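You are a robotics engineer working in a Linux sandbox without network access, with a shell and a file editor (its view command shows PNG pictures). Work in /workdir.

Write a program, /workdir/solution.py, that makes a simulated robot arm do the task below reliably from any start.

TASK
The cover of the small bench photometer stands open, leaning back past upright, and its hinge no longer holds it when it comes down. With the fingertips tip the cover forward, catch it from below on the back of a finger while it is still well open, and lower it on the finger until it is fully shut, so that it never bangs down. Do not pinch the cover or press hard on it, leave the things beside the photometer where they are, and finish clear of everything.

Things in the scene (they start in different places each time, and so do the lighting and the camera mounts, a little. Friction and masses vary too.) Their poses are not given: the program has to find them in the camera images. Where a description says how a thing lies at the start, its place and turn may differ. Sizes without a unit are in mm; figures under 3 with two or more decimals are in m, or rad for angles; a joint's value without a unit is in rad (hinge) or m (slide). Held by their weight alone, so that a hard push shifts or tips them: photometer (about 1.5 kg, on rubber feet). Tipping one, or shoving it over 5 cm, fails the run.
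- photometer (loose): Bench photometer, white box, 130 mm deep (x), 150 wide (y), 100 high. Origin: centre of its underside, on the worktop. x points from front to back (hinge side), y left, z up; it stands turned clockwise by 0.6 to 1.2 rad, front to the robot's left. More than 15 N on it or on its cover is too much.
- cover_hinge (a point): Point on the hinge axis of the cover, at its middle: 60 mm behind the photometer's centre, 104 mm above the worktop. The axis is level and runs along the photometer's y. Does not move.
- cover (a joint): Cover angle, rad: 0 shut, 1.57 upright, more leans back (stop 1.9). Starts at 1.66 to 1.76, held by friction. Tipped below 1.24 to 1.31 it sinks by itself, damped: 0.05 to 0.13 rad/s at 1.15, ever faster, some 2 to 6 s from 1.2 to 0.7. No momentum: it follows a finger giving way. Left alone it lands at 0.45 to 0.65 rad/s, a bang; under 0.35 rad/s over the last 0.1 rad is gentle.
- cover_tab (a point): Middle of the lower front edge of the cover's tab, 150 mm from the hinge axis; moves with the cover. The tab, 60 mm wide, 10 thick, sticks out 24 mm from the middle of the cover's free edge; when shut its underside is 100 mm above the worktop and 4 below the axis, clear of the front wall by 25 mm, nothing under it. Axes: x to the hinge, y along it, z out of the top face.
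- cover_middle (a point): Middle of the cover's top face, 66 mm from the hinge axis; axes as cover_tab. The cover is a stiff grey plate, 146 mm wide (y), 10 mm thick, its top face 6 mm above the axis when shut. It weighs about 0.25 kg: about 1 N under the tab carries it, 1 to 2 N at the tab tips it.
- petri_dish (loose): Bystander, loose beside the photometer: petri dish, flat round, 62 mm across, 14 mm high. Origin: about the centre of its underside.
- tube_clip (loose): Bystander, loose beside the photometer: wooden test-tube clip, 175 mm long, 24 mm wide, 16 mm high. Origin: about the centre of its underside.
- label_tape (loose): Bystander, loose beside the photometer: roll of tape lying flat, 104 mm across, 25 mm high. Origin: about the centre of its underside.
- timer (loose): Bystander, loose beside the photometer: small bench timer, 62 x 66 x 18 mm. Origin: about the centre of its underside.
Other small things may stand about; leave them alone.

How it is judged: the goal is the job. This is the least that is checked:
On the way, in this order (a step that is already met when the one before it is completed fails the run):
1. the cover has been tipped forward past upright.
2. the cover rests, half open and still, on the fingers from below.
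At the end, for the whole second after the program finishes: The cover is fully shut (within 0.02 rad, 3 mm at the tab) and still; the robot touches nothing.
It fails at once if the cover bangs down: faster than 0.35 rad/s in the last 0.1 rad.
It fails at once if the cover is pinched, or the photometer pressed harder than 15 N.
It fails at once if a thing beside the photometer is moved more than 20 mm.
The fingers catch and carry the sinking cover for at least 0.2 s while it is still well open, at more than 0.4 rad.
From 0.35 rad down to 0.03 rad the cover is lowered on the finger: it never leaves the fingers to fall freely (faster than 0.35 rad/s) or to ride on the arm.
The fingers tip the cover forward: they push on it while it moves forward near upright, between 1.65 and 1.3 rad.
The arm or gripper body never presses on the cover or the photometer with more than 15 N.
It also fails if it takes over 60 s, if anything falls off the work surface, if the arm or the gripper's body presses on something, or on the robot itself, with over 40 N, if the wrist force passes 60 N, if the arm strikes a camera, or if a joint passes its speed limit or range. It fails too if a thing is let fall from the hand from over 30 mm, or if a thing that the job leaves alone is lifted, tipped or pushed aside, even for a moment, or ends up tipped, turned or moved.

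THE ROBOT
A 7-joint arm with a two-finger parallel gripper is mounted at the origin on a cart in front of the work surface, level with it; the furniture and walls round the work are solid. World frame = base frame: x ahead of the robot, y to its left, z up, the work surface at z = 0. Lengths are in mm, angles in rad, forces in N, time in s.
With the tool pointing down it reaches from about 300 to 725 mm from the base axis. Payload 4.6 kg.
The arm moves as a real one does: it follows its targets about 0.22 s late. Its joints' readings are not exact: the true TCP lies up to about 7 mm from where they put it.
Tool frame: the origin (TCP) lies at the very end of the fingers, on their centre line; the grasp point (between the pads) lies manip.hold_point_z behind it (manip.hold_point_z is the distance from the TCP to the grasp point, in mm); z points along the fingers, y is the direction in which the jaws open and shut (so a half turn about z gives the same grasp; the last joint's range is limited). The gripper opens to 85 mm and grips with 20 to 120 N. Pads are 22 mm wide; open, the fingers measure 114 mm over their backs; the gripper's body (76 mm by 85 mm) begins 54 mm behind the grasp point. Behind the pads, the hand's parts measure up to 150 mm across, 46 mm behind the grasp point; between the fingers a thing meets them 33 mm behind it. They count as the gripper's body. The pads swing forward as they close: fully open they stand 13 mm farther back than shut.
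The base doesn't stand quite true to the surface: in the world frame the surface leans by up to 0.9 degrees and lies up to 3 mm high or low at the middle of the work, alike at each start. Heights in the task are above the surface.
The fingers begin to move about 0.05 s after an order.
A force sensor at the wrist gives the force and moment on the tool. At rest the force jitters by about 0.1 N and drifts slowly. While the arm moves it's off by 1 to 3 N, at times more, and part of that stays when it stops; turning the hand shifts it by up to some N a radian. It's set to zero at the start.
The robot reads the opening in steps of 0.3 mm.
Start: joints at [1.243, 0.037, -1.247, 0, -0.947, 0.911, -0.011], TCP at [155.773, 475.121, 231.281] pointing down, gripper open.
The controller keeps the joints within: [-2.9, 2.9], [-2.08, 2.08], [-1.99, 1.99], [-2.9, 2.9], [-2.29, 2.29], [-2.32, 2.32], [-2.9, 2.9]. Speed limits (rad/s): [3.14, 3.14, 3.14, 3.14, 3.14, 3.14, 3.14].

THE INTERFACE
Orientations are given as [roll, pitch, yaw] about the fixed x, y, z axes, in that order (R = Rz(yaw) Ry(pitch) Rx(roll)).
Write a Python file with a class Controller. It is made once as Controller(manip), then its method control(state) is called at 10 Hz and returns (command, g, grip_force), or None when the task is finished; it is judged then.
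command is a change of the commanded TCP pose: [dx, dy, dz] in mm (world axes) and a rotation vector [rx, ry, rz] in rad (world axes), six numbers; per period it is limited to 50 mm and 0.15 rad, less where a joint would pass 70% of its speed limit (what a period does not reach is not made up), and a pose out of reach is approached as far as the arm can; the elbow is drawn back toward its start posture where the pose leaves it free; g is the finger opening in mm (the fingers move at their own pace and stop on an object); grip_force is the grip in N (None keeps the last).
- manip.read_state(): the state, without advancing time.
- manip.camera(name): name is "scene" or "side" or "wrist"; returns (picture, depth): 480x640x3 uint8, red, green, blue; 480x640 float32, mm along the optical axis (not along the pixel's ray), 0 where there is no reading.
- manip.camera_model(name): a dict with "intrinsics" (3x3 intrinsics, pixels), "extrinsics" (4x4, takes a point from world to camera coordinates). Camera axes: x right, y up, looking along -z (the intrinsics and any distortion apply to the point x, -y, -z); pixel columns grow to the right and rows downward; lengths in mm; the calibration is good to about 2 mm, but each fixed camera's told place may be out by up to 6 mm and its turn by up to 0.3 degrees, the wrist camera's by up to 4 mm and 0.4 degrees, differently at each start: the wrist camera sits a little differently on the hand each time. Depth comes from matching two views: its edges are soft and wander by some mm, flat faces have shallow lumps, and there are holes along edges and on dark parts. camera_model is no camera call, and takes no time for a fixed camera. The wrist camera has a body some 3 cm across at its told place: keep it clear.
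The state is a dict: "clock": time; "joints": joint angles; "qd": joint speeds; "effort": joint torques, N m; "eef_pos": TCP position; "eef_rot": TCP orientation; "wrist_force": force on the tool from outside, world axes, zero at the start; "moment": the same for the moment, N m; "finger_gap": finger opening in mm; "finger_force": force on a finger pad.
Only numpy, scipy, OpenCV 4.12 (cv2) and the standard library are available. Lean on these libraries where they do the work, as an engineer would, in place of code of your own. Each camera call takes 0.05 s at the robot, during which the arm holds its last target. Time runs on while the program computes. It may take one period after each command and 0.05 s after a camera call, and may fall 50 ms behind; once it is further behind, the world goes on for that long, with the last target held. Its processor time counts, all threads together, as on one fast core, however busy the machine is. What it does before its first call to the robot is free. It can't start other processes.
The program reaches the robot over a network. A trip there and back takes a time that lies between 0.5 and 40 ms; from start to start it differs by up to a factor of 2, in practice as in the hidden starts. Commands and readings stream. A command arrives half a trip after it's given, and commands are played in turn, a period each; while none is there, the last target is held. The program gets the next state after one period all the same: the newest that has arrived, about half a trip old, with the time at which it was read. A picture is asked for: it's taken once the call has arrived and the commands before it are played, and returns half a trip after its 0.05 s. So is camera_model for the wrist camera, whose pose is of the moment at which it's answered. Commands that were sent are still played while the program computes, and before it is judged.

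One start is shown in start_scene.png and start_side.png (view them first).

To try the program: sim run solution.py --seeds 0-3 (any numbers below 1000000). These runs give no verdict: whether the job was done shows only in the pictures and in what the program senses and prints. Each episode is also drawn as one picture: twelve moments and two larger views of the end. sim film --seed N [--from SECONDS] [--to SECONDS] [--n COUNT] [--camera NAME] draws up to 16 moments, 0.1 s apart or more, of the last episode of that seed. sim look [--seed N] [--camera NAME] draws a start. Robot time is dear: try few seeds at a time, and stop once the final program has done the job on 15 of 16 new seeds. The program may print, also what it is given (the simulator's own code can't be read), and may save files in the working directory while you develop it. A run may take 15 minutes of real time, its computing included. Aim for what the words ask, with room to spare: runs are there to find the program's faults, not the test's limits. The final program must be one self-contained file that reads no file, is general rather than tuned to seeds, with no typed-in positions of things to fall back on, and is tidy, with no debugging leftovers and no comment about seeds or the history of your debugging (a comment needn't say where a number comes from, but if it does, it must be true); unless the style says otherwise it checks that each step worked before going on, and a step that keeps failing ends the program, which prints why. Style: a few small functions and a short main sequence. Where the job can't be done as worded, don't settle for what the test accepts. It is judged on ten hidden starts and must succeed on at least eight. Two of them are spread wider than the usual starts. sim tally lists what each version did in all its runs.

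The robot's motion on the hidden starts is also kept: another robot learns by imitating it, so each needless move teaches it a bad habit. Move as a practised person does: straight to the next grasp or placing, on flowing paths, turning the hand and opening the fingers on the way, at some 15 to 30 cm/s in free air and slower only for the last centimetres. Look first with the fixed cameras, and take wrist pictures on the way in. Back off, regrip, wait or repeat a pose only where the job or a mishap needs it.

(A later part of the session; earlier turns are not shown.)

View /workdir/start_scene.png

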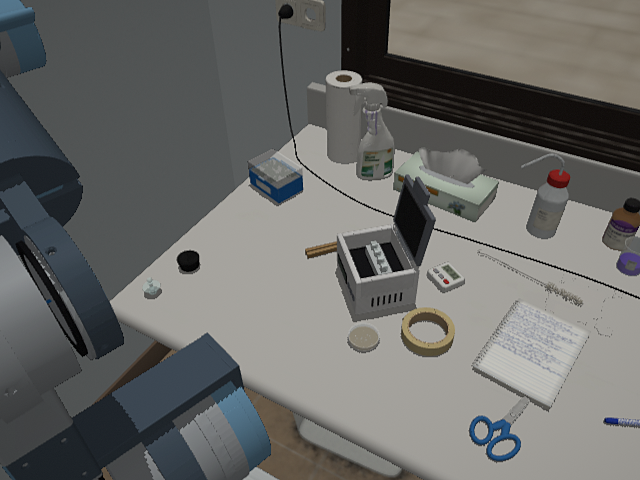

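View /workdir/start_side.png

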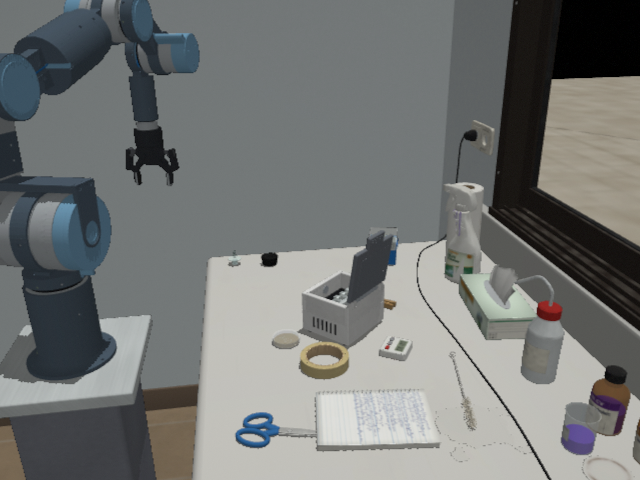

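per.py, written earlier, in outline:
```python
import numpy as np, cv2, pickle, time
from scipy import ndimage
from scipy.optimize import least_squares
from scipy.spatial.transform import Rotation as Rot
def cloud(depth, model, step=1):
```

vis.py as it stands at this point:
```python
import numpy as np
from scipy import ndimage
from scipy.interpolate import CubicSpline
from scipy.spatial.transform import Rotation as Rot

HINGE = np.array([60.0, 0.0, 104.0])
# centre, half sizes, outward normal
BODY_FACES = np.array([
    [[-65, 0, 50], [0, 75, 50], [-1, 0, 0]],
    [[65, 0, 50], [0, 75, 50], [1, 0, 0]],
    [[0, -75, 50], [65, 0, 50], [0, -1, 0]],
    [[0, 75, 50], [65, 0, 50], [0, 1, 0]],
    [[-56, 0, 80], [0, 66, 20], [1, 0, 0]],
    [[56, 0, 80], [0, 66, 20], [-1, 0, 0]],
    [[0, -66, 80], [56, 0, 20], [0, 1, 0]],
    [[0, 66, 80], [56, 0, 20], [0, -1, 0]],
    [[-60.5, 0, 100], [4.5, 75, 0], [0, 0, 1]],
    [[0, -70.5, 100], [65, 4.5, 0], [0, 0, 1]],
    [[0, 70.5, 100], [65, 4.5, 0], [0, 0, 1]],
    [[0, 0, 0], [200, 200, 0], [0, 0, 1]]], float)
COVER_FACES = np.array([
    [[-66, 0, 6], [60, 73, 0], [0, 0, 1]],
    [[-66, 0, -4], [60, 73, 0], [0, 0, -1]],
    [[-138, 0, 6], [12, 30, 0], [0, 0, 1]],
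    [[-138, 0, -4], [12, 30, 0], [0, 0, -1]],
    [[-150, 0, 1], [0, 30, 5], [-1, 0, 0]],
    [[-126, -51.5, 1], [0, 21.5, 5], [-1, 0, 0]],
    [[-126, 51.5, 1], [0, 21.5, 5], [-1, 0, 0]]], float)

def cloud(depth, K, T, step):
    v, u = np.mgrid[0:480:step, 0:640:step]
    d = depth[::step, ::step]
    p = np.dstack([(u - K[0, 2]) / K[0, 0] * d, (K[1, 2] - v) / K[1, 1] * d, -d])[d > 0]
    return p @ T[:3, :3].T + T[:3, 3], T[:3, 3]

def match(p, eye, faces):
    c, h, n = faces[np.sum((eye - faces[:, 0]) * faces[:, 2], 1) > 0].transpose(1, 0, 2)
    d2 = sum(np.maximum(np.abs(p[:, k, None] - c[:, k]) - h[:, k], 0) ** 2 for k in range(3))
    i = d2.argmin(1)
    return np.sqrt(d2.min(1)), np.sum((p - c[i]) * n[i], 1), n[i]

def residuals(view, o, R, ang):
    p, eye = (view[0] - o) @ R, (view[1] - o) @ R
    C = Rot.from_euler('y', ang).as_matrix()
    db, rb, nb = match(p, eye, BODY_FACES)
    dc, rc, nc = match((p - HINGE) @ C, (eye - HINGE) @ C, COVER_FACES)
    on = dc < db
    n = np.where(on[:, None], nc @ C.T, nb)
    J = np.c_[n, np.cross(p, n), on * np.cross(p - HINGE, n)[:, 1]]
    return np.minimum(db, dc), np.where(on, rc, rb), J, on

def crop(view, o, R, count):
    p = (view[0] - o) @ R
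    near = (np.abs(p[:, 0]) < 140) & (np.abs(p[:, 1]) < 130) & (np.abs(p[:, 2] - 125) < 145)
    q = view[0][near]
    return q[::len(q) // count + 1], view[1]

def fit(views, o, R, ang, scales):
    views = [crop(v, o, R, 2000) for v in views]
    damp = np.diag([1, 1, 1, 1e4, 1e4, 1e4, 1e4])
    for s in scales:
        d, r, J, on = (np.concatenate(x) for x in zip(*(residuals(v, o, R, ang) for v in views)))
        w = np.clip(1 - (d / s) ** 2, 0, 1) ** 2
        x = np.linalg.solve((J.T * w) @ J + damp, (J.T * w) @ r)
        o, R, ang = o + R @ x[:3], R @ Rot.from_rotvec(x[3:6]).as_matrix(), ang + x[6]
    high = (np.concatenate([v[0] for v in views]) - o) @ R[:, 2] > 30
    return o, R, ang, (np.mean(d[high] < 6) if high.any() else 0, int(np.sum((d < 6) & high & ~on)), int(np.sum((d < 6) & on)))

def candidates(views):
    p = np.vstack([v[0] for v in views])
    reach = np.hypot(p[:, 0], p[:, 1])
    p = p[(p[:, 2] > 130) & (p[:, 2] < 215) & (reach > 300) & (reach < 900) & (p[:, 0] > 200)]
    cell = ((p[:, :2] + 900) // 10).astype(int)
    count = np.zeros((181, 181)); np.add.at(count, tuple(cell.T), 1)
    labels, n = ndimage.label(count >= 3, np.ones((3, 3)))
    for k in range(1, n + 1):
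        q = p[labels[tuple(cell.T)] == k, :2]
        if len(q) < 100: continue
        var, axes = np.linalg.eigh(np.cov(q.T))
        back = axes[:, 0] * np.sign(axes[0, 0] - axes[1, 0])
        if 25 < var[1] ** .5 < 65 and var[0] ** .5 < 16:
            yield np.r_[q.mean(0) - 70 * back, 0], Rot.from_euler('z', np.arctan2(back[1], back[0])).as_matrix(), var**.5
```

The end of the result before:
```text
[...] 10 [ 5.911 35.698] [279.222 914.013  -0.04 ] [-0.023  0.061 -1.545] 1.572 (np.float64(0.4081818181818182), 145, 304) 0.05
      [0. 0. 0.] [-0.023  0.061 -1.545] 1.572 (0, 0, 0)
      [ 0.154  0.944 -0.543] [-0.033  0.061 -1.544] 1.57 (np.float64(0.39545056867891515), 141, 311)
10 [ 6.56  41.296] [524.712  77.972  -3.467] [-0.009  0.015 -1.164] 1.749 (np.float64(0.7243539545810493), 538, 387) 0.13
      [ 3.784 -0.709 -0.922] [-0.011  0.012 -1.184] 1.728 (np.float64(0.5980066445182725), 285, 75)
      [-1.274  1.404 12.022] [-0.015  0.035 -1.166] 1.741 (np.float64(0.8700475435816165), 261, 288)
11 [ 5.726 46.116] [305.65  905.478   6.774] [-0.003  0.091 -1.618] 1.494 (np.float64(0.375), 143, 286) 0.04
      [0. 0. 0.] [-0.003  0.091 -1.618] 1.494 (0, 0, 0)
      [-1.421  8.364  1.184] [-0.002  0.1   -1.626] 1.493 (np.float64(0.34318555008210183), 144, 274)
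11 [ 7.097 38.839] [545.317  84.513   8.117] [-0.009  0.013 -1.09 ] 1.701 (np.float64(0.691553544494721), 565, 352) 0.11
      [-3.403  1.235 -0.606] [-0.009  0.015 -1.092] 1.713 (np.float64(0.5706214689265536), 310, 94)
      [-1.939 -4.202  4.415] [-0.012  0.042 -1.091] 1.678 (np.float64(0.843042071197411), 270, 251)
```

```bash
cd /workdir; cat vis.py > ex.py; cat >> ex.py <<'E'
import pickle,os
def hand(phi):
    z=np.array([np.cos(phi),0,-np.sin(phi)]); x=np.array([0,1.,0]); return np.c_[x,np.cross(z,x),z]
class Controller:
    def __init__(s,m):
        s.m=m; s.log=[]; s.pics=[]; s.g=s.run()
    def pic(s,tag,names=('wrist',),model=True):
        for n in names:
            a=s.m.read_state(); im=s.m.camera(n); b=s.m.read_state(); s.pics.append((tag,n,a,im,b,s.m.camera_model(n) if model else None))
    def move(s,p,R,T,pics=()):
        p0,R0=s.p,s.R; rv=(R*R0.inv()).as_rotvec(); n=int(T*10)
        for k in range(1,n+1):
            u=.5-.5*np.cos(np.pi*k/n); q=p0+(p-p0)*u; Q=Rot.from_rotvec(rv*u)*R0
            c=np.r_[q-s.p,(Q*s.R.inv()).as_rotvec()]; s.p,s.R=q,Q
            yield c,0,20
            if k in pics: s.pic('mv',model=False)
    def wait(s,n):
        for _ in range(n): yield np.zeros(6),0,20
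    def run(s):
        st=s.st; s.p=st['eef_pos'].copy(); s.R=Rot.from_euler('xyz',st['eef_rot'])
        s.pic('start',('scene','side','wrist'))
        V=[cloud(p[3][1],p[5]['intrinsics'],np.linalg.inv(p[5]['extrinsics']),2) for p in s.pics[:2]]
        o,R,a,q=max((fit(V,o,R,1.71,[30,30,20,20,12,12,8,8,8,8]) for o,R,_ in candidates(V)),key=lambda f:f[3][0])
        s.est=(o,R,a)
        W=lambda x,z,phi:(o+R@[x,0,z],Rot.from_matrix(R@hand(phi)))
        yield from s.move(*W(40,290,1.35),3,(14,17,20,23)); yield from s.wait(8); s.pic('top',('scene','side','wrist'))
        yield from s.move(*W(-50,185,.75),1.2); yield from s.wait(8); s.pic('catch',('scene','side','wrist'))
        yield from s.move(*W(-95,90,.6),1.5); yield from s.wait(8); s.pic('low',('scene','side','wrist'))
        pickle.dump((s.log,s.pics,s.est),open('data/ex%d.pkl'%len([f for f in os.listdir('data') if f.startswith('ex')]),'wb'))
    def control(s,st):
        s.st=st; r=next(s.g,None); s.log.append((st,s.p,s.R.as_matrix())); return r
E
sim run ex.py --seeds 3-4; ls pics
```

```text
seed 3: ran (10.72 s, 0.06 s of it while the program computed)
  peaks (forces smoothed over 0.04 s; joint_speed as a share of its limit): {'wrist_N': 0.89, 'joint_speed': 0.3}
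seed 4: ran (10.87 s)
  peaks (forces smoothed over 0.04 s; joint_speed as a share of its limit): {'wrist_N': 0.96, 'joint_speed': 0.25}
seed 3 drawn, picture: /workdir/pics/film_14_3.png
seed 4 drawn, picture: /workdir/pics/film_14_4.png
2 run
film_14_3.png
film_14_4.png
```

```bash
cd /workdir; cat > t2.py <<'E'
from vis import *
from per import plot
import pickle,cv2
np.set_printoptions(precision=3,suppress=True,linewidth=200)
def Tof(s):
    T=np.eye(4);T[:3,:3]=Rot.from_euler('xyz',s['eef_rot']).as_matrix();T[:3,3]=s['eef_pos'];return T
rows=[];pl=[]
for i in range(2):
    log,pics,(o,R,a)=pickle.load(open(f'data/ex{i}.pkl','rb'))
    print('est',o,Rot.from_matrix(R).as_euler('xyz'),a)
    row=[]
    for tag,n,s0,(im,d),s1,m in pics:
        if n!='wrist': continue
        if m:
            K=m['intrinsics'];M=np.linalg.inv(Tof(s1))@np.linalg.inv(m['extrinsics'])
            print(tag,'mount',M[:3,3],Rot.from_matrix(M[:3,:3]).as_rotvec(),s1['joints'],s1['finger_gap'])
        if tag=='start':continue
        if tag!='mv' or len(row)==0: row.append(im)
        for s in [s0,s1]:
            v=cloud(d,K,Tof(s)@M,3)
            o2,R2,a2,q=fit([v],o,R,a,[20,20,12,12,8,8,5,5,5,5]); print('   ',tag,round(s['clock'],3),(s['eef_pos']-o)@R,(o2-o)@R,Rot.from_matrix(R2).as_euler('xyz'),round(a2,3),q)
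        if i==0 and tag in('top','catch'): pl.append(plot([(v[0]-o2)@R2],[(255,0,0)],[(-150,130),(-120,120),(-20,310)],2))
    rows.append(np.hstack(row))
    if i==0:
        for st,p,Q in log[28:62]: print(round(st['clock'],3),(p-o)@R,(st['eef_pos']-o)@R,st['wrist_force'])
cv2.imwrite('a.png',np.vstack([np.vstack([r[:,:1280],r[:,1280:]]) for r in rows[:1]])[...,::-1]);cv2.imwrite('d.png',np.vstack(pl))
E
python3 t2.py
```

View /workdir/pics/film_14_3.png

View /workdir/a.png

View /workdir/d.png

```text
est [521.483 130.732   3.185] [-0.012  0.011 -0.855] 1.673414631092799
start mount [  78.973  -18.973 -143.303] [2.05  2.052 0.327] [ 1.243  0.037 -1.247  0.    -0.947  0.911 -0.011] 85.43999999999998
    mv 1.683 [-324.002  -34.075  244.555] [-7.313  9.173  4.482] [ 0.008  0.016 -0.839] 1.673 (np.float64(0.8342967244701349), 433, 0)
    mv 1.758 [-303.973  -31.869  246.845] [15.324  5.753  9.242] [ 0.011  0.009 -0.858] 1.673 (np.float64(0.8310940499040307), 433, 0)
    mv 2.058 [-238.106  -26.929  254.697] [-6.488  7.804  5.464] [ 0.008  0.012 -0.836] 1.675 (np.float64(0.7157757496740548), 491, 58)
    mv 2.133 [-218.726  -24.887  257.202] [15.364  5.978  9.768] [ 0.011  0.006 -0.856] 1.672 (np.float64(0.722875816993464), 499, 54)
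    mv 2.433 [-154.571  -18.869  265.315] [-5.231  6.037  6.227] [ 0.007  0.011 -0.837] 1.644 (np.float64(0.7752525252525253), 447, 474)
    mv 2.508 [-136.314  -17.003  267.649] [15.084  5.759  9.601] [ 0.009  0.004 -0.855] 1.647 (np.float64(0.7726315789473684), 360, 374)
    mv 2.808 [-78.704 -11.384 275.063] [-4.758  5.866  6.519] [ 0.008  0.011 -0.842] 1.673 (np.float64(0.7814297452752671), 282, 669)
    mv 2.883 [-63.269  -9.878 277.012] [12.409  6.402  8.966] [ 0.009  0.004 -0.856] 1.675 (np.float64(0.7772277227722773), 282, 660)
top mount [  78.97   -18.968 -143.299] [2.05  2.052 0.327] [ 0.34   0.147 -1.048 -0.209 -0.868  1.005 -0.447] 0.0
    top 4.533 [ 39.978   0.238 290.323] [1.996 4.468 7.328] [ 0.007  0.009 -0.855] 1.671 (np.float64(0.6409523809523809), 292, 381)
    top 4.6 [ 39.99    0.256 290.336] [1.981 4.524 7.4  ] [ 0.007  0.008 -0.854] 1.673 (np.float64(0.6397338403041825), 295, 378)
catch mount [  78.969  -18.98  -143.288] [2.05  2.052 0.327] [ 1.008  0.073 -1.611 -0.772 -0.958  0.751  0.276] 0.0
    catch 6.775 [-49.975  -0.095 185.088] [-3.198  5.061  5.657] [ 0.003  0.013 -0.849] 1.664 (np.float64(0.6003372681281619), 313, 399)
    catch 6.842 [-49.975  -0.09  185.051] [-3.191  5.063  5.622] [ 0.003  0.013 -0.849] 1.664 (np.float64(0.6003372681281619), 313, 399)
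low mount [  78.961  -18.977 -143.286] [2.05  2.052 0.327] [ 1.166  0.318 -1.659 -0.831 -0.916  0.762  0.58 ] 0.0
    low 9.317 [-95.02    0.136  90.222] [-3.855  3.492  3.25 ] [ 0.002  0.019 -0.845] 1.627 (np.float64(0.7546983184965381), 426, 337)
    low 9.392 [-95.024   0.157  90.232] [-3.82   3.746  3.449] [ 0.001  0.017 -0.843] 1.632 (np.float64(0.7564356435643564), 431, 333)
3.383 [ 38.515  -0.145 289.813] [ 10.365  -2.509 286.466] [-0.204 -0.989 -0.097]
3.483 [ 40.  -0. 290.] [ 21.205  -1.512 287.81 ] [ 0.383 -0.236  0.113]
3.583 [ 40.  -0. 290.] [ 29.43   -0.78  288.832] [-0.243 -0.359 -0.064]
3.683 [ 40.  -0. 290.] [ 34.84   -0.31  289.521] [ 0.592 -0.529  0.225]
3.783 [ 40.  -0. 290.] [ 37.707  -0.061 289.889] [ 0.27  -0.494  0.142]
3.883 [ 40.  -0. 290.] [ 38.941   0.059 290.064] [ 0.229 -0.258 -0.141]
3.983 [ 40.  -0. 290.] [ 39.455   0.12  290.147] [ 0.018 -0.43  -0.1  ]
4.083 [ 40.  -0. 290.] [ 39.693   0.145 290.178] [ 0.018 -0.267 -0.063]
4.183 [ 40.  -0. 290.] [ 39.81    0.154 290.199] [ 0.044 -0.139 -0.318]
4.283 [ 40.  -0. 290.] [ 39.881   0.173 290.244] [-0.056 -0.048  0.009]
4.383 [ 38.467  -0.    288.211] [ 39.925   0.2   290.273] [ 0.074 -0.353 -0.101]
4.725 [ 33.971  -0.    282.966] [ 40.013   0.263 290.35 ] [ 0.063 -0.169 -0.264]
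4.825 [ 26.82   -0.    274.623] [ 39.786  -0.097 289.755] [ 0.017 -0.442  0.129]
4.925 [ 17.5   -0.   263.75] [ 38.146   0.584 287.738] [ 0.878 -0.594 -0.398]
5.025 [  6.647  -0.    251.088] [ 34.031   0.336 283.015] [ 1.163 -0.962  0.008]
5.125 [ -5.   -0.  237.5] [ 27.647   0.307 275.598] [ 1.064 -1.085  0.31 ]
5.225 [-16.647  -0.    223.912] [ 19.228   0.038 265.561] [ 0.361 -2.374  0.559]
5.325 [-27.5    0.   211.25] [  9.36   -0.373 253.553] [ 0.889 -1.143  0.37 ]
5.425 [-36.82    0.    200.377] [ -1.302  -0.767 240.466] [ 0.161 -0.207  0.579]
5.525 [-43.971  -0.    192.034] [-12.108  -0.977 227.316] [-0.053 -0.23  -0.143]
5.625 [-48.467   0.    186.789] [-22.464  -0.829 215.451] [ 0.238 -0.333  0.343]
5.725 [-50.   0. 185.] [-31.731  -0.489 204.989] [-0.586 -0.189  1.184]
5.825 [-50.   0. 185.] [-39.283  -0.102 196.68 ] [ 0.221 -0.071 -0.426]
5.925 [-50.   0. 185.] [-44.562   0.333 191.084] [-0.818  0.504 -0.283]
6.025 [-50.   0. 185.] [-47.636   0.649 187.958] [-0.273 -0.358 -0.051]
6.125 [-50.   0. 185.] [-49.173   0.53  186.345] [ 0.139 -0.542 -0.097]
6.225 [-50.   0. 185.] [-49.703   0.381 185.71 ] [-0.065 -0.317  0.136]
6.325 [-50.   0. 185.] [-49.824   0.227 185.496] [ 0.129 -0.316  0.244]
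6.425 [-50.   0. 185.] [-49.884   0.072 185.37 ] [ 0.188 -0.41   0.224]
6.525 [-50.   0. 185.] [-49.904  -0.08  185.314] [ 0.034 -0.311  0.276]
6.625 [-50.492   0.    183.962] [-49.936  -0.122 185.222] [ 0.069 -0.221  0.164]
6.967 [-51.945   0.    180.893] [-49.987  -0.07  185.02 ] [ 0.316 -0.305  0.42 ]
7.067 [-54.297   0.    175.928] [-50.153   0.053 184.87 ] [ 0.106 -0.583  0.547]
7.167 [-57.445   0.    169.284] [-50.769   0.271 183.991] [ 0.182 -0.582  0.217]
est [508.697 103.898   0.08 ] [-0.008  0.012 -1.16 ] 1.7291502871787752
start mount [  78.987  -18.974 -143.31 ] [2.05  2.052 0.326] [ 1.243  0.037 -1.247  0.    -0.947  0.911 -0.011] 85.43999999999998
    mv 1.667 [-314.199 -118.194  245.514] [-19.685  16.121  -0.018] [ 0.004  0.016 -1.122] 1.729 (np.float64(0.8259541984732824), 541, 0)
    mv 1.75 [-292.903 -110.51   248.219] [ 7.892 14.952  5.475] [ 0.008  0.009 -1.156] 1.729 (np.float64(0.8318181818181818), 366, 0)
    mv 2.05 [-230.732  -90.628  255.39 ] [-17.95    7.164   0.772] [ 0.004  0.014 -1.131] 1.75 (np.float64(0.704438149197356), 676, 70)
    mv 2.133 [-209.953  -84.037  258.076] [8.079 7.741 5.62 ] [ 0.007  0.004 -1.164] 1.757 (np.float64(0.7110266159695817), 511, 50)
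    mv 2.433 [-149.69   -64.     265.759] [-16.259   5.164   1.486] [ 0.004  0.013 -1.125] 1.716 (np.float64(0.7663702506063056), 489, 459)
    mv 2.517 [-130.29   -57.326  268.26 ] [7.258 8.951 5.188] [ 0.008  0.006 -1.156] 1.713 (np.float64(0.7605633802816901), 387, 369)
    mv 2.817 [-76.061 -39.188 275.229] [-15.069   6.883   2.01 ] [ 0.003  0.011 -1.136] 1.745 (np.float64(0.7793255131964809), 317, 746)
    mv 2.9 [-59.648 -33.611 277.341] [4.696 8.617 4.658] [ 0.006  0.003 -1.16 ] 1.745 (np.float64(0.7617777777777778), 242, 615)
top mount [  78.972  -18.968 -143.296] [2.05  2.052 0.327] [ 0.3    0.113 -1.081 -0.222 -0.908  1.014 -0.19 ] 0.0
    top 4.567 [ 39.916   0.252 290.335] [-6.457  8.094  3.123] [ 0.002  0.006 -1.156] 1.747 (np.float64(0.6651785714285714), 297, 448)
    top 4.65 [ 39.926   0.269 290.354] [-6.335  8.071  3.042] [ 0.004  0.007 -1.153] 1.745 (np.float64(0.6651825467497774), 293, 454)
catch mount [  79.003  -18.967 -143.342] [2.05  2.052 0.327] [ 0.914  0.281 -1.38  -0.72  -0.93   0.935  0.422] 0.0
    catch 6.85 [-49.857  -0.373 185.004] [-8.003  9.119  3.547] [-0.002  0.012 -1.144] 1.738 (np.float64(0.5732484076433121), 318, 402)
    catch 6.933 [-49.897  -0.274 184.992] [-8.084  9.274  3.51 ] [-0.002  0.013 -1.144] 1.738 (np.float64(0.5672235481304694), 314, 399)
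low mount [  78.968  -18.976 -143.284] [2.05  2.052 0.327] [ 1.035  0.557 -1.348 -0.756 -0.871  0.97   0.647] 0.0
    low 9.433 [-95.086   0.101  90.222] [-7.881  9.505  2.782] [-0.004  0.017 -1.146] 1.71 (np.float64(0.7408793264733395), 454, 338)
    low 9.517 [-95.085   0.107  90.218] [-7.88   9.516  2.778] [-0.004  0.017 -1.146] 1.71 (np.float64(0.7408793264733395), 454, 338)
```

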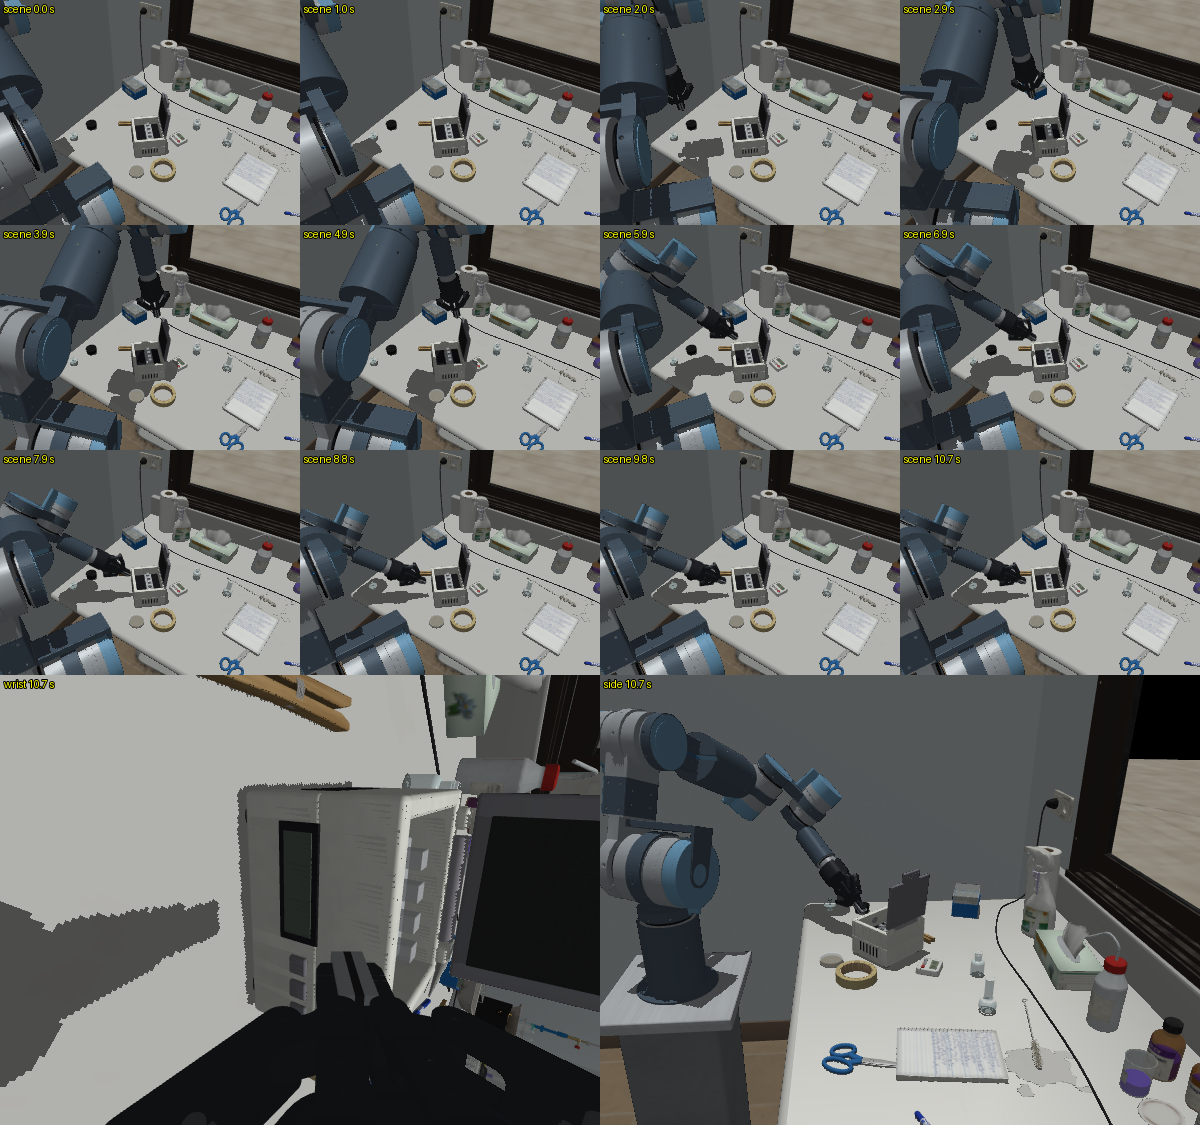

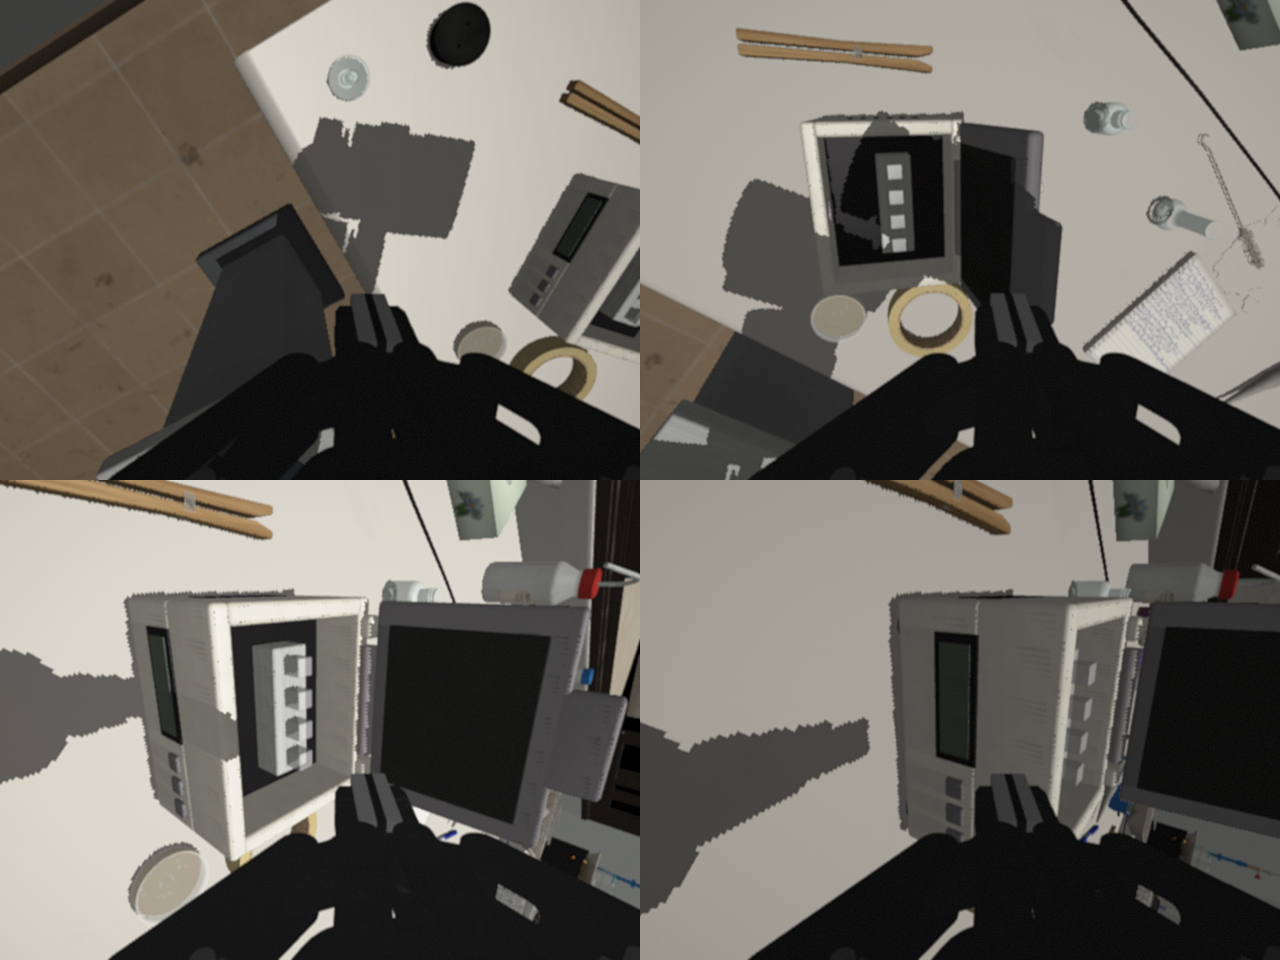

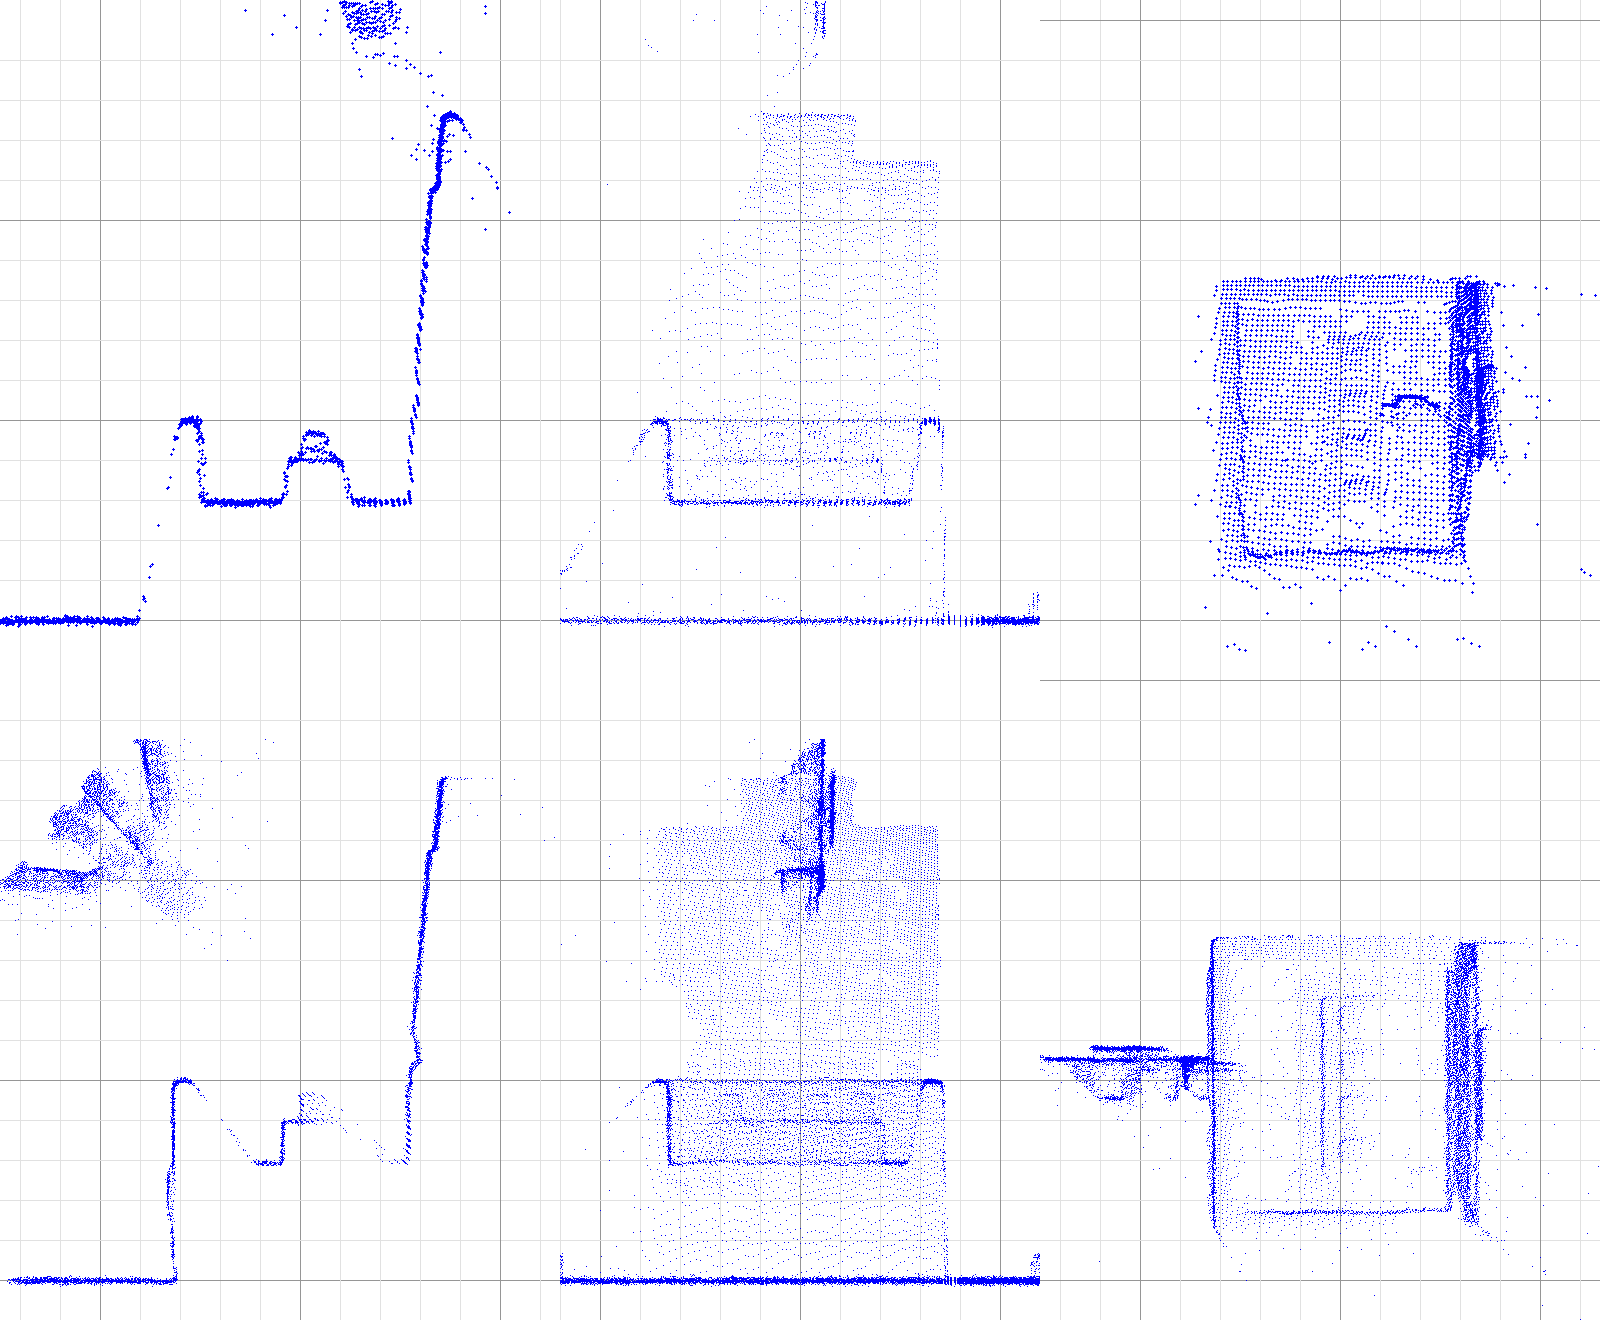

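```bash
cd /workdir; cat > t3.py <<'E'
from vis import *
import pickle,cv2
def Tof(s):
    T=np.eye(4);T[:3,:3]=Rot.from_euler('xyz',s['eef_rot']).as_matrix();T[:3,3]=s['eef_pos'];return T
out=[]
for i in range(2):
    log,pics,_=pickle.load(open(f'data/ex{i}.pkl','rb'))
    tag,n,s0,(im,d),s1,m=[p for p in pics if p[0]=='top' and p[1]=='wrist'][0]
    K=m['intrinsics'];E=m['extrinsics']@Tof(s1)
    z,y=np.mgrid[10:-70:-.125,-45:45:.125]
    p=np.dstack([0*y+11,y,z])@E[:3,:3].T+E[:3,3]
    u=K[0,2]+K[0,0]*p[...,0]/-p[...,2]; v=K[1,2]-K[1,1]*p[...,1]/-p[...,2]
    w=cv2.remap(im,u.astype('f4'),v.astype('f4'),cv2.INTER_CUBIC); w=((w/255.)**.45*255).astype('u1')
    w[::80]=(255,0,0); w[:,40::80]=(255,0,0); out.append(w)
    P=cloud(d,K,np.linalg.inv(E),1)[0]; q=P[(abs(P[:,1])<6)&(P[:,2]>-30)&(P[:,2]<-5)&(abs(P[:,0])<25)]; print(np.median(q,0),len(q))
    # lag
    t=np.array([l[0]['clock'] for l in log]);c=np.array([l[1] for l in log]);a=np.array([l[0]['eef_pos'] for l in log])
    dc,da=np.diff(c,axis=0),np.diff(a,axis=0)
    ks=[k for k in range(10,len(da)) if np.all(abs(np.diff(t)[k-8:k+1]-.1)<.02)]
    A=np.vstack([dc[k-8:k+1][::-1].T for k in ks]);b=np.hstack([da[k] for k in ks])
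    from scipy.optimize import nnls
    h=nnls(A,b)[0];print(h.round(2),h.sum(),h@np.arange(9),(h@np.arange(9)**2-(h@np.arange(9))**2)**.5)
cv2.imwrite('a.png',np.hstack(out)[...,::-1])
E
python3 t3.py
```

View /workdir/a.png

```text
[ 10.57875501  -0.80035654 -19.55876045] 950
[0.02 0.   0.28 0.32 0.17 0.15 0.03 0.   0.02] 0.9964459026004298 3.289914740774724 1.3960100657986532
[ 10.5668407   -0.6466674  -19.15585542] 1024
[0.   0.04 0.19 0.34 0.25 0.13 0.01 0.   0.03] 0.9988800751202765 3.428708649546397 1.3504336438318063
```

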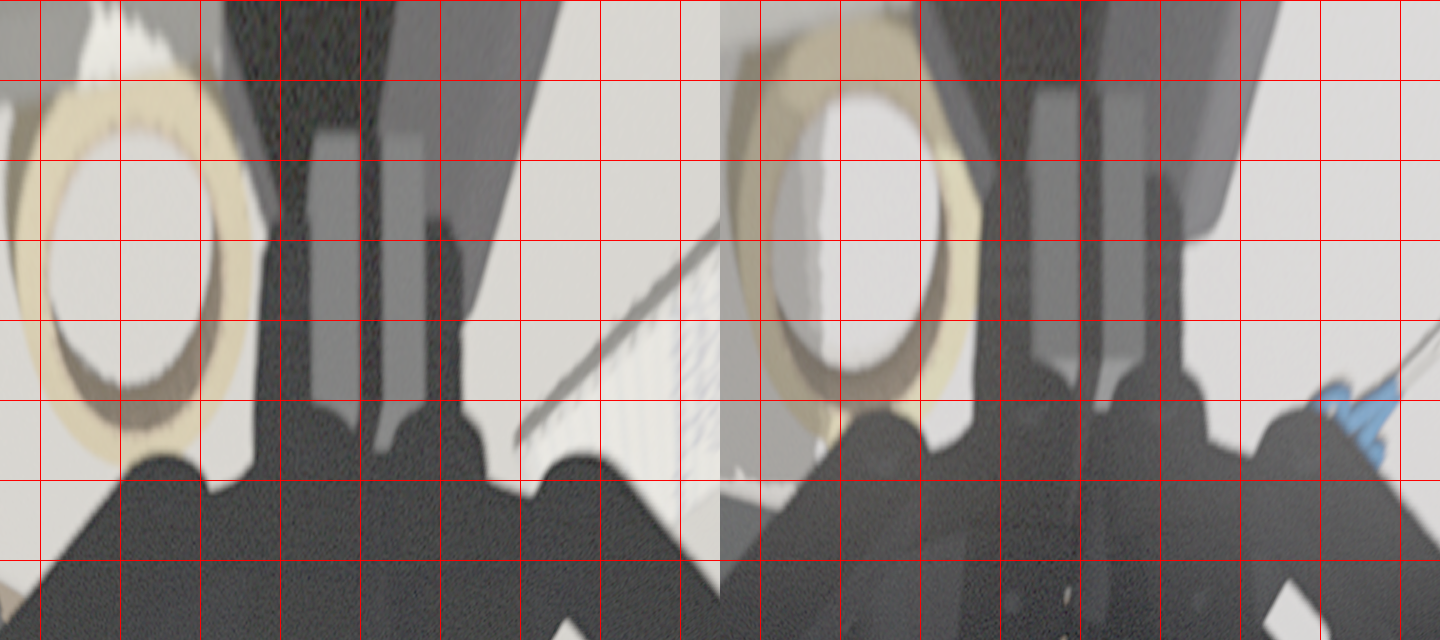

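```bash
cd /workdir; python3 - <<'E'
s=open('vis.py').read()
a=s.index('    [[-56, 0, 80]'); b=s.index('    [[0, 0, 0], [200')
s=s[:a]+'''    [[-53, 0, 80], [0, 63, 20], [1, 0, 0]],
    [[53, 0, 80], [0, 63, 20], [-1, 0, 0]],
    [[0, -63, 80], [53, 0, 20], [0, 1, 0]],
    [[0, 63, 80], [53, 0, 20], [0, -1, 0]],
    [[-59, 0, 100], [6, 75, 0], [0, 0, 1]],
    [[0, -69, 100], [65, 6, 0], [0, 0, 1]],
    [[0, 69, 100], [65, 6, 0], [0, 0, 1]],
'''+s[b:]
s=s.replace('''    [[-66, 0, -4], [60, 73, 0], [0, 0, -1]],
''','''    [[-66, 0, -6.5], [48, 61, 0], [0, 0, -1]],
    [[-120, 0, -4], [6, 73, 0], [0, 0, -1]],
''')
open('vis.py','w').write(s)
e=open('ex.py').read(); e=e[e.index('import pickle'):]
a=e.index("        yield from s.move(*W(40"); b=e.index("        pickle.dump")
e=e[:a]+'''        yield from s.move(*W(-20,285,1.35),3); yield from s.wait(7); s.pic('top')
        p=s.pics[-1]; o,R,a,q=fit([cloud(p[3][1],p[5]['intrinsics'],np.linalg.inv(p[5]['extrinsics']),3)],o,R,a,[20,20,12,12,8,8,5,5,5,5]); s.est=(o,R,a)
        def C(th,r,n,phi,sb=0,yb=0):
            q=HINGE+Rot.from_euler('y',th).apply([-r,0,n])-hand(phi)@[0,yb,-sb]
            return o+R@q,Rot.from_matrix(R@hand(phi))
        yield from s.move(*C(a,175,25,1.5),1); yield from s.move(*C(a,138,28,1.5),.6)
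        yield from s.move(*C(1.45,140,14,1.4),.7); yield from s.move(*C(1.16,140,14,1.15),.7)
        yield from s.move(*C(1.16,170,14,1.15),.3); yield from s.move(*C(.8,175,-20,.9),.5)
        yield from s.move(*C(.7,150,-4,.9,28,20),.5); yield from s.wait(25)
        s.pic('catch',('scene','side','wrist'))
        for sb in range(26,-3,-2):
            yield from s.move(*C(.7,150,-4,.9,sb,20 if sb>20 else 14),.2); yield from s.wait(5); s.pic('s%d'%sb)
'''+e[b:]
open('ex.py','w').write(s+e)
E
python3 t2.py | head -40; sim run ex.py --seeds 4
```

```text
est [521.483 130.732   3.185] [-0.012  0.011 -0.855] 1.673414631092799
start mount [  78.973  -18.973 -143.303] [2.05  2.052 0.327] [ 1.243  0.037 -1.247  0.    -0.947  0.911 -0.011] 85.43999999999998
    mv 1.683 [-324.002  -34.075  244.555] [-7.263  6.12   4.41 ] [ 0.008  0.016 -0.839] 1.673 (np.float64(0.8342967244701349), 433, 0)
    mv 1.758 [-303.973  -31.869  246.845] [15.314  2.721  9.16 ] [ 0.011  0.009 -0.858] 1.673 (np.float64(0.8310940499040307), 433, 0)
    mv 2.058 [-238.106  -26.929  254.697] [-5.636  5.009  5.321] [ 0.008  0.014 -0.836] 1.683 (np.float64(0.6923076923076923), 503, 28)
    mv 2.133 [-218.726  -24.887  257.202] [16.074  3.1    9.627] [ 0.011  0.007 -0.855] 1.684 (np.float64(0.7032679738562092), 510, 28)
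    mv 2.433 [-154.571  -18.869  265.315] [-4.111  3.574  6.095] [ 0.008  0.012 -0.84 ] 1.66 (np.float64(0.7382154882154882), 467, 410)
    mv 2.508 [-136.314  -17.003  267.649] [16.346  3.082  9.476] [ 0.009  0.005 -0.858] 1.661 (np.float64(0.7378947368421053), 378, 323)
    mv 2.808 [-78.704 -11.384 275.063] [-2.516  2.937  6.34 ] [ 0.009  0.013 -0.841] 1.659 (np.float64(0.7304847986852917), 285, 604)
    mv 2.883 [-63.269  -9.878 277.012] [14.795  3.473  8.806] [ 0.009  0.006 -0.854] 1.66 (np.float64(0.7425742574257426), 288, 612)
top mount [  78.97   -18.968 -143.299] [2.05  2.052 0.327] [ 0.34   0.147 -1.048 -0.209 -0.868  1.005 -0.447] 0.0
    top 4.533 [ 39.978   0.238 290.323] [4.853 1.731 7.274] [ 0.007  0.009 -0.845] 1.656 (np.float64(0.6466666666666666), 331, 348)
    top 4.6 [ 39.99    0.256 290.336] [4.782 1.895 7.304] [ 0.007  0.008 -0.846] 1.657 (np.float64(0.6473384030418251), 329, 352)
catch mount [  78.969  -18.98  -143.288] [2.05  2.052 0.327] [ 1.008  0.073 -1.611 -0.772 -0.958  0.751  0.276] 0.0
    catch 6.775 [-49.975  -0.095 185.088] [-2.146  2.491  5.334] [ 0.005  0.016 -0.843] 1.659 (np.float64(0.5716694772344013), 316, 362)
    catch 6.842 [-49.975  -0.09  185.051] [-2.139  2.492  5.299] [ 0.005  0.016 -0.843] 1.659 (np.float64(0.5716694772344013), 316, 362)
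low mount [  78.961  -18.977 -143.286] [2.05  2.052 0.327] [ 1.166  0.318 -1.659 -0.831 -0.916  0.762  0.58 ] 0.0
    low 9.317 [-95.02    0.136  90.222] [-3.602  2.416  3.015] [ 0.003  0.021 -0.841] 1.654 (np.float64(0.7141444114737884), 428, 294)
    low 9.392 [-95.024   0.157  90.232] [-3.525  2.496  3.144] [ 0.003  0.02  -0.841] 1.656 (np.float64(0.7118811881188118), 433, 286)
3.383 [ 38.515  -0.145 289.813] [ 10.365  -2.509 286.466] [-0.204 -0.989 -0.097]
3.483 [ 40.  -0. 290.] [ 21.205  -1.512 287.81 ] [ 0.383 -0.236  0.113]
3.583 [ 40.  -0. 290.] [ 29.43   -0.78  288.832] [-0.243 -0.359 -0.064]
3.683 [ 40.  -0. 290.] [ 34.84   -0.31  289.521] [ 0.592 -0.529  0.225]
3.783 [ 40.  -0. 290.] [ 37.707  -0.061 289.889] [ 0.27  -0.494  0.142]
3.883 [ 40.  -0. 290.] [ 38.941   0.059 290.064] [ 0.229 -0.258 -0.141]
3.983 [ 40.  -0. 290.] [ 39.455   0.12  290.147] [ 0.018 -0.43  -0.1  ]
4.083 [ 40.  -0. 290.] [ 39.693   0.145 290.178] [ 0.018 -0.267 -0.063]
4.183 [ 40.  -0. 290.] [ 39.81    0.154 290.199] [ 0.044 -0.139 -0.318]
4.283 [ 40.  -0. 290.] [ 39.881   0.173 290.244] [-0.056 -0.048  0.009]
4.383 [ 38.467  -0.    288.211] [ 39.925   0.2   290.273] [ 0.074 -0.353 -0.101]
4.725 [ 33.971  -0.    282.966] [ 40.013   0.263 290.35 ] [ 0.063 -0.169 -0.264]
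4.825 [ 26.82   -0.    274.623] [ 39.786  -0.097 289.755] [ 0.017 -0.442  0.129]
4.925 [ 17.5   -0.   263.75] [ 38.146   0.584 287.738] [ 0.878 -0.594 -0.398]
5.025 [  6.647  -0.    251.088] [ 34.031   0.336 283.015] [ 1.163 -0.962  0.008]
5.125 [ -5.   -0.  237.5] [ 27.647   0.307 275.598] [ 1.064 -1.085  0.31 ]
5.225 [-16.647  -0.    223.912] [ 19.228   0.038 265.561] [ 0.361 -2.374  0.559]
5.325 [-27.5    0.   211.25] [  9.36   -0.373 253.553] [ 0.889 -1.143  0.37 ]
5.425 [-36.82    0.    200.377] [ -1.302  -0.767 240.466] [ 0.161 -0.207  0.579]
5.525 [-43.971  -0.    192.034] [-12.108  -0.977 227.316] [-0.053 -0.23  -0.143]
5.625 [-48.467   0.    186.789] [-22.464  -0.829 215.451] [ 0.238 -0.333  0.343]
seed 4: ran (24.84 s, 0.12 s of it while the program computed)
  peaks (forces smoothed over 0.04 s; joint_speed as a share of its limit): {'wrist_N': 3.34, 'joint_speed': 0.26}
seed 4 drawn, picture: /workdir/pics/film_15_4.png
1 run
```

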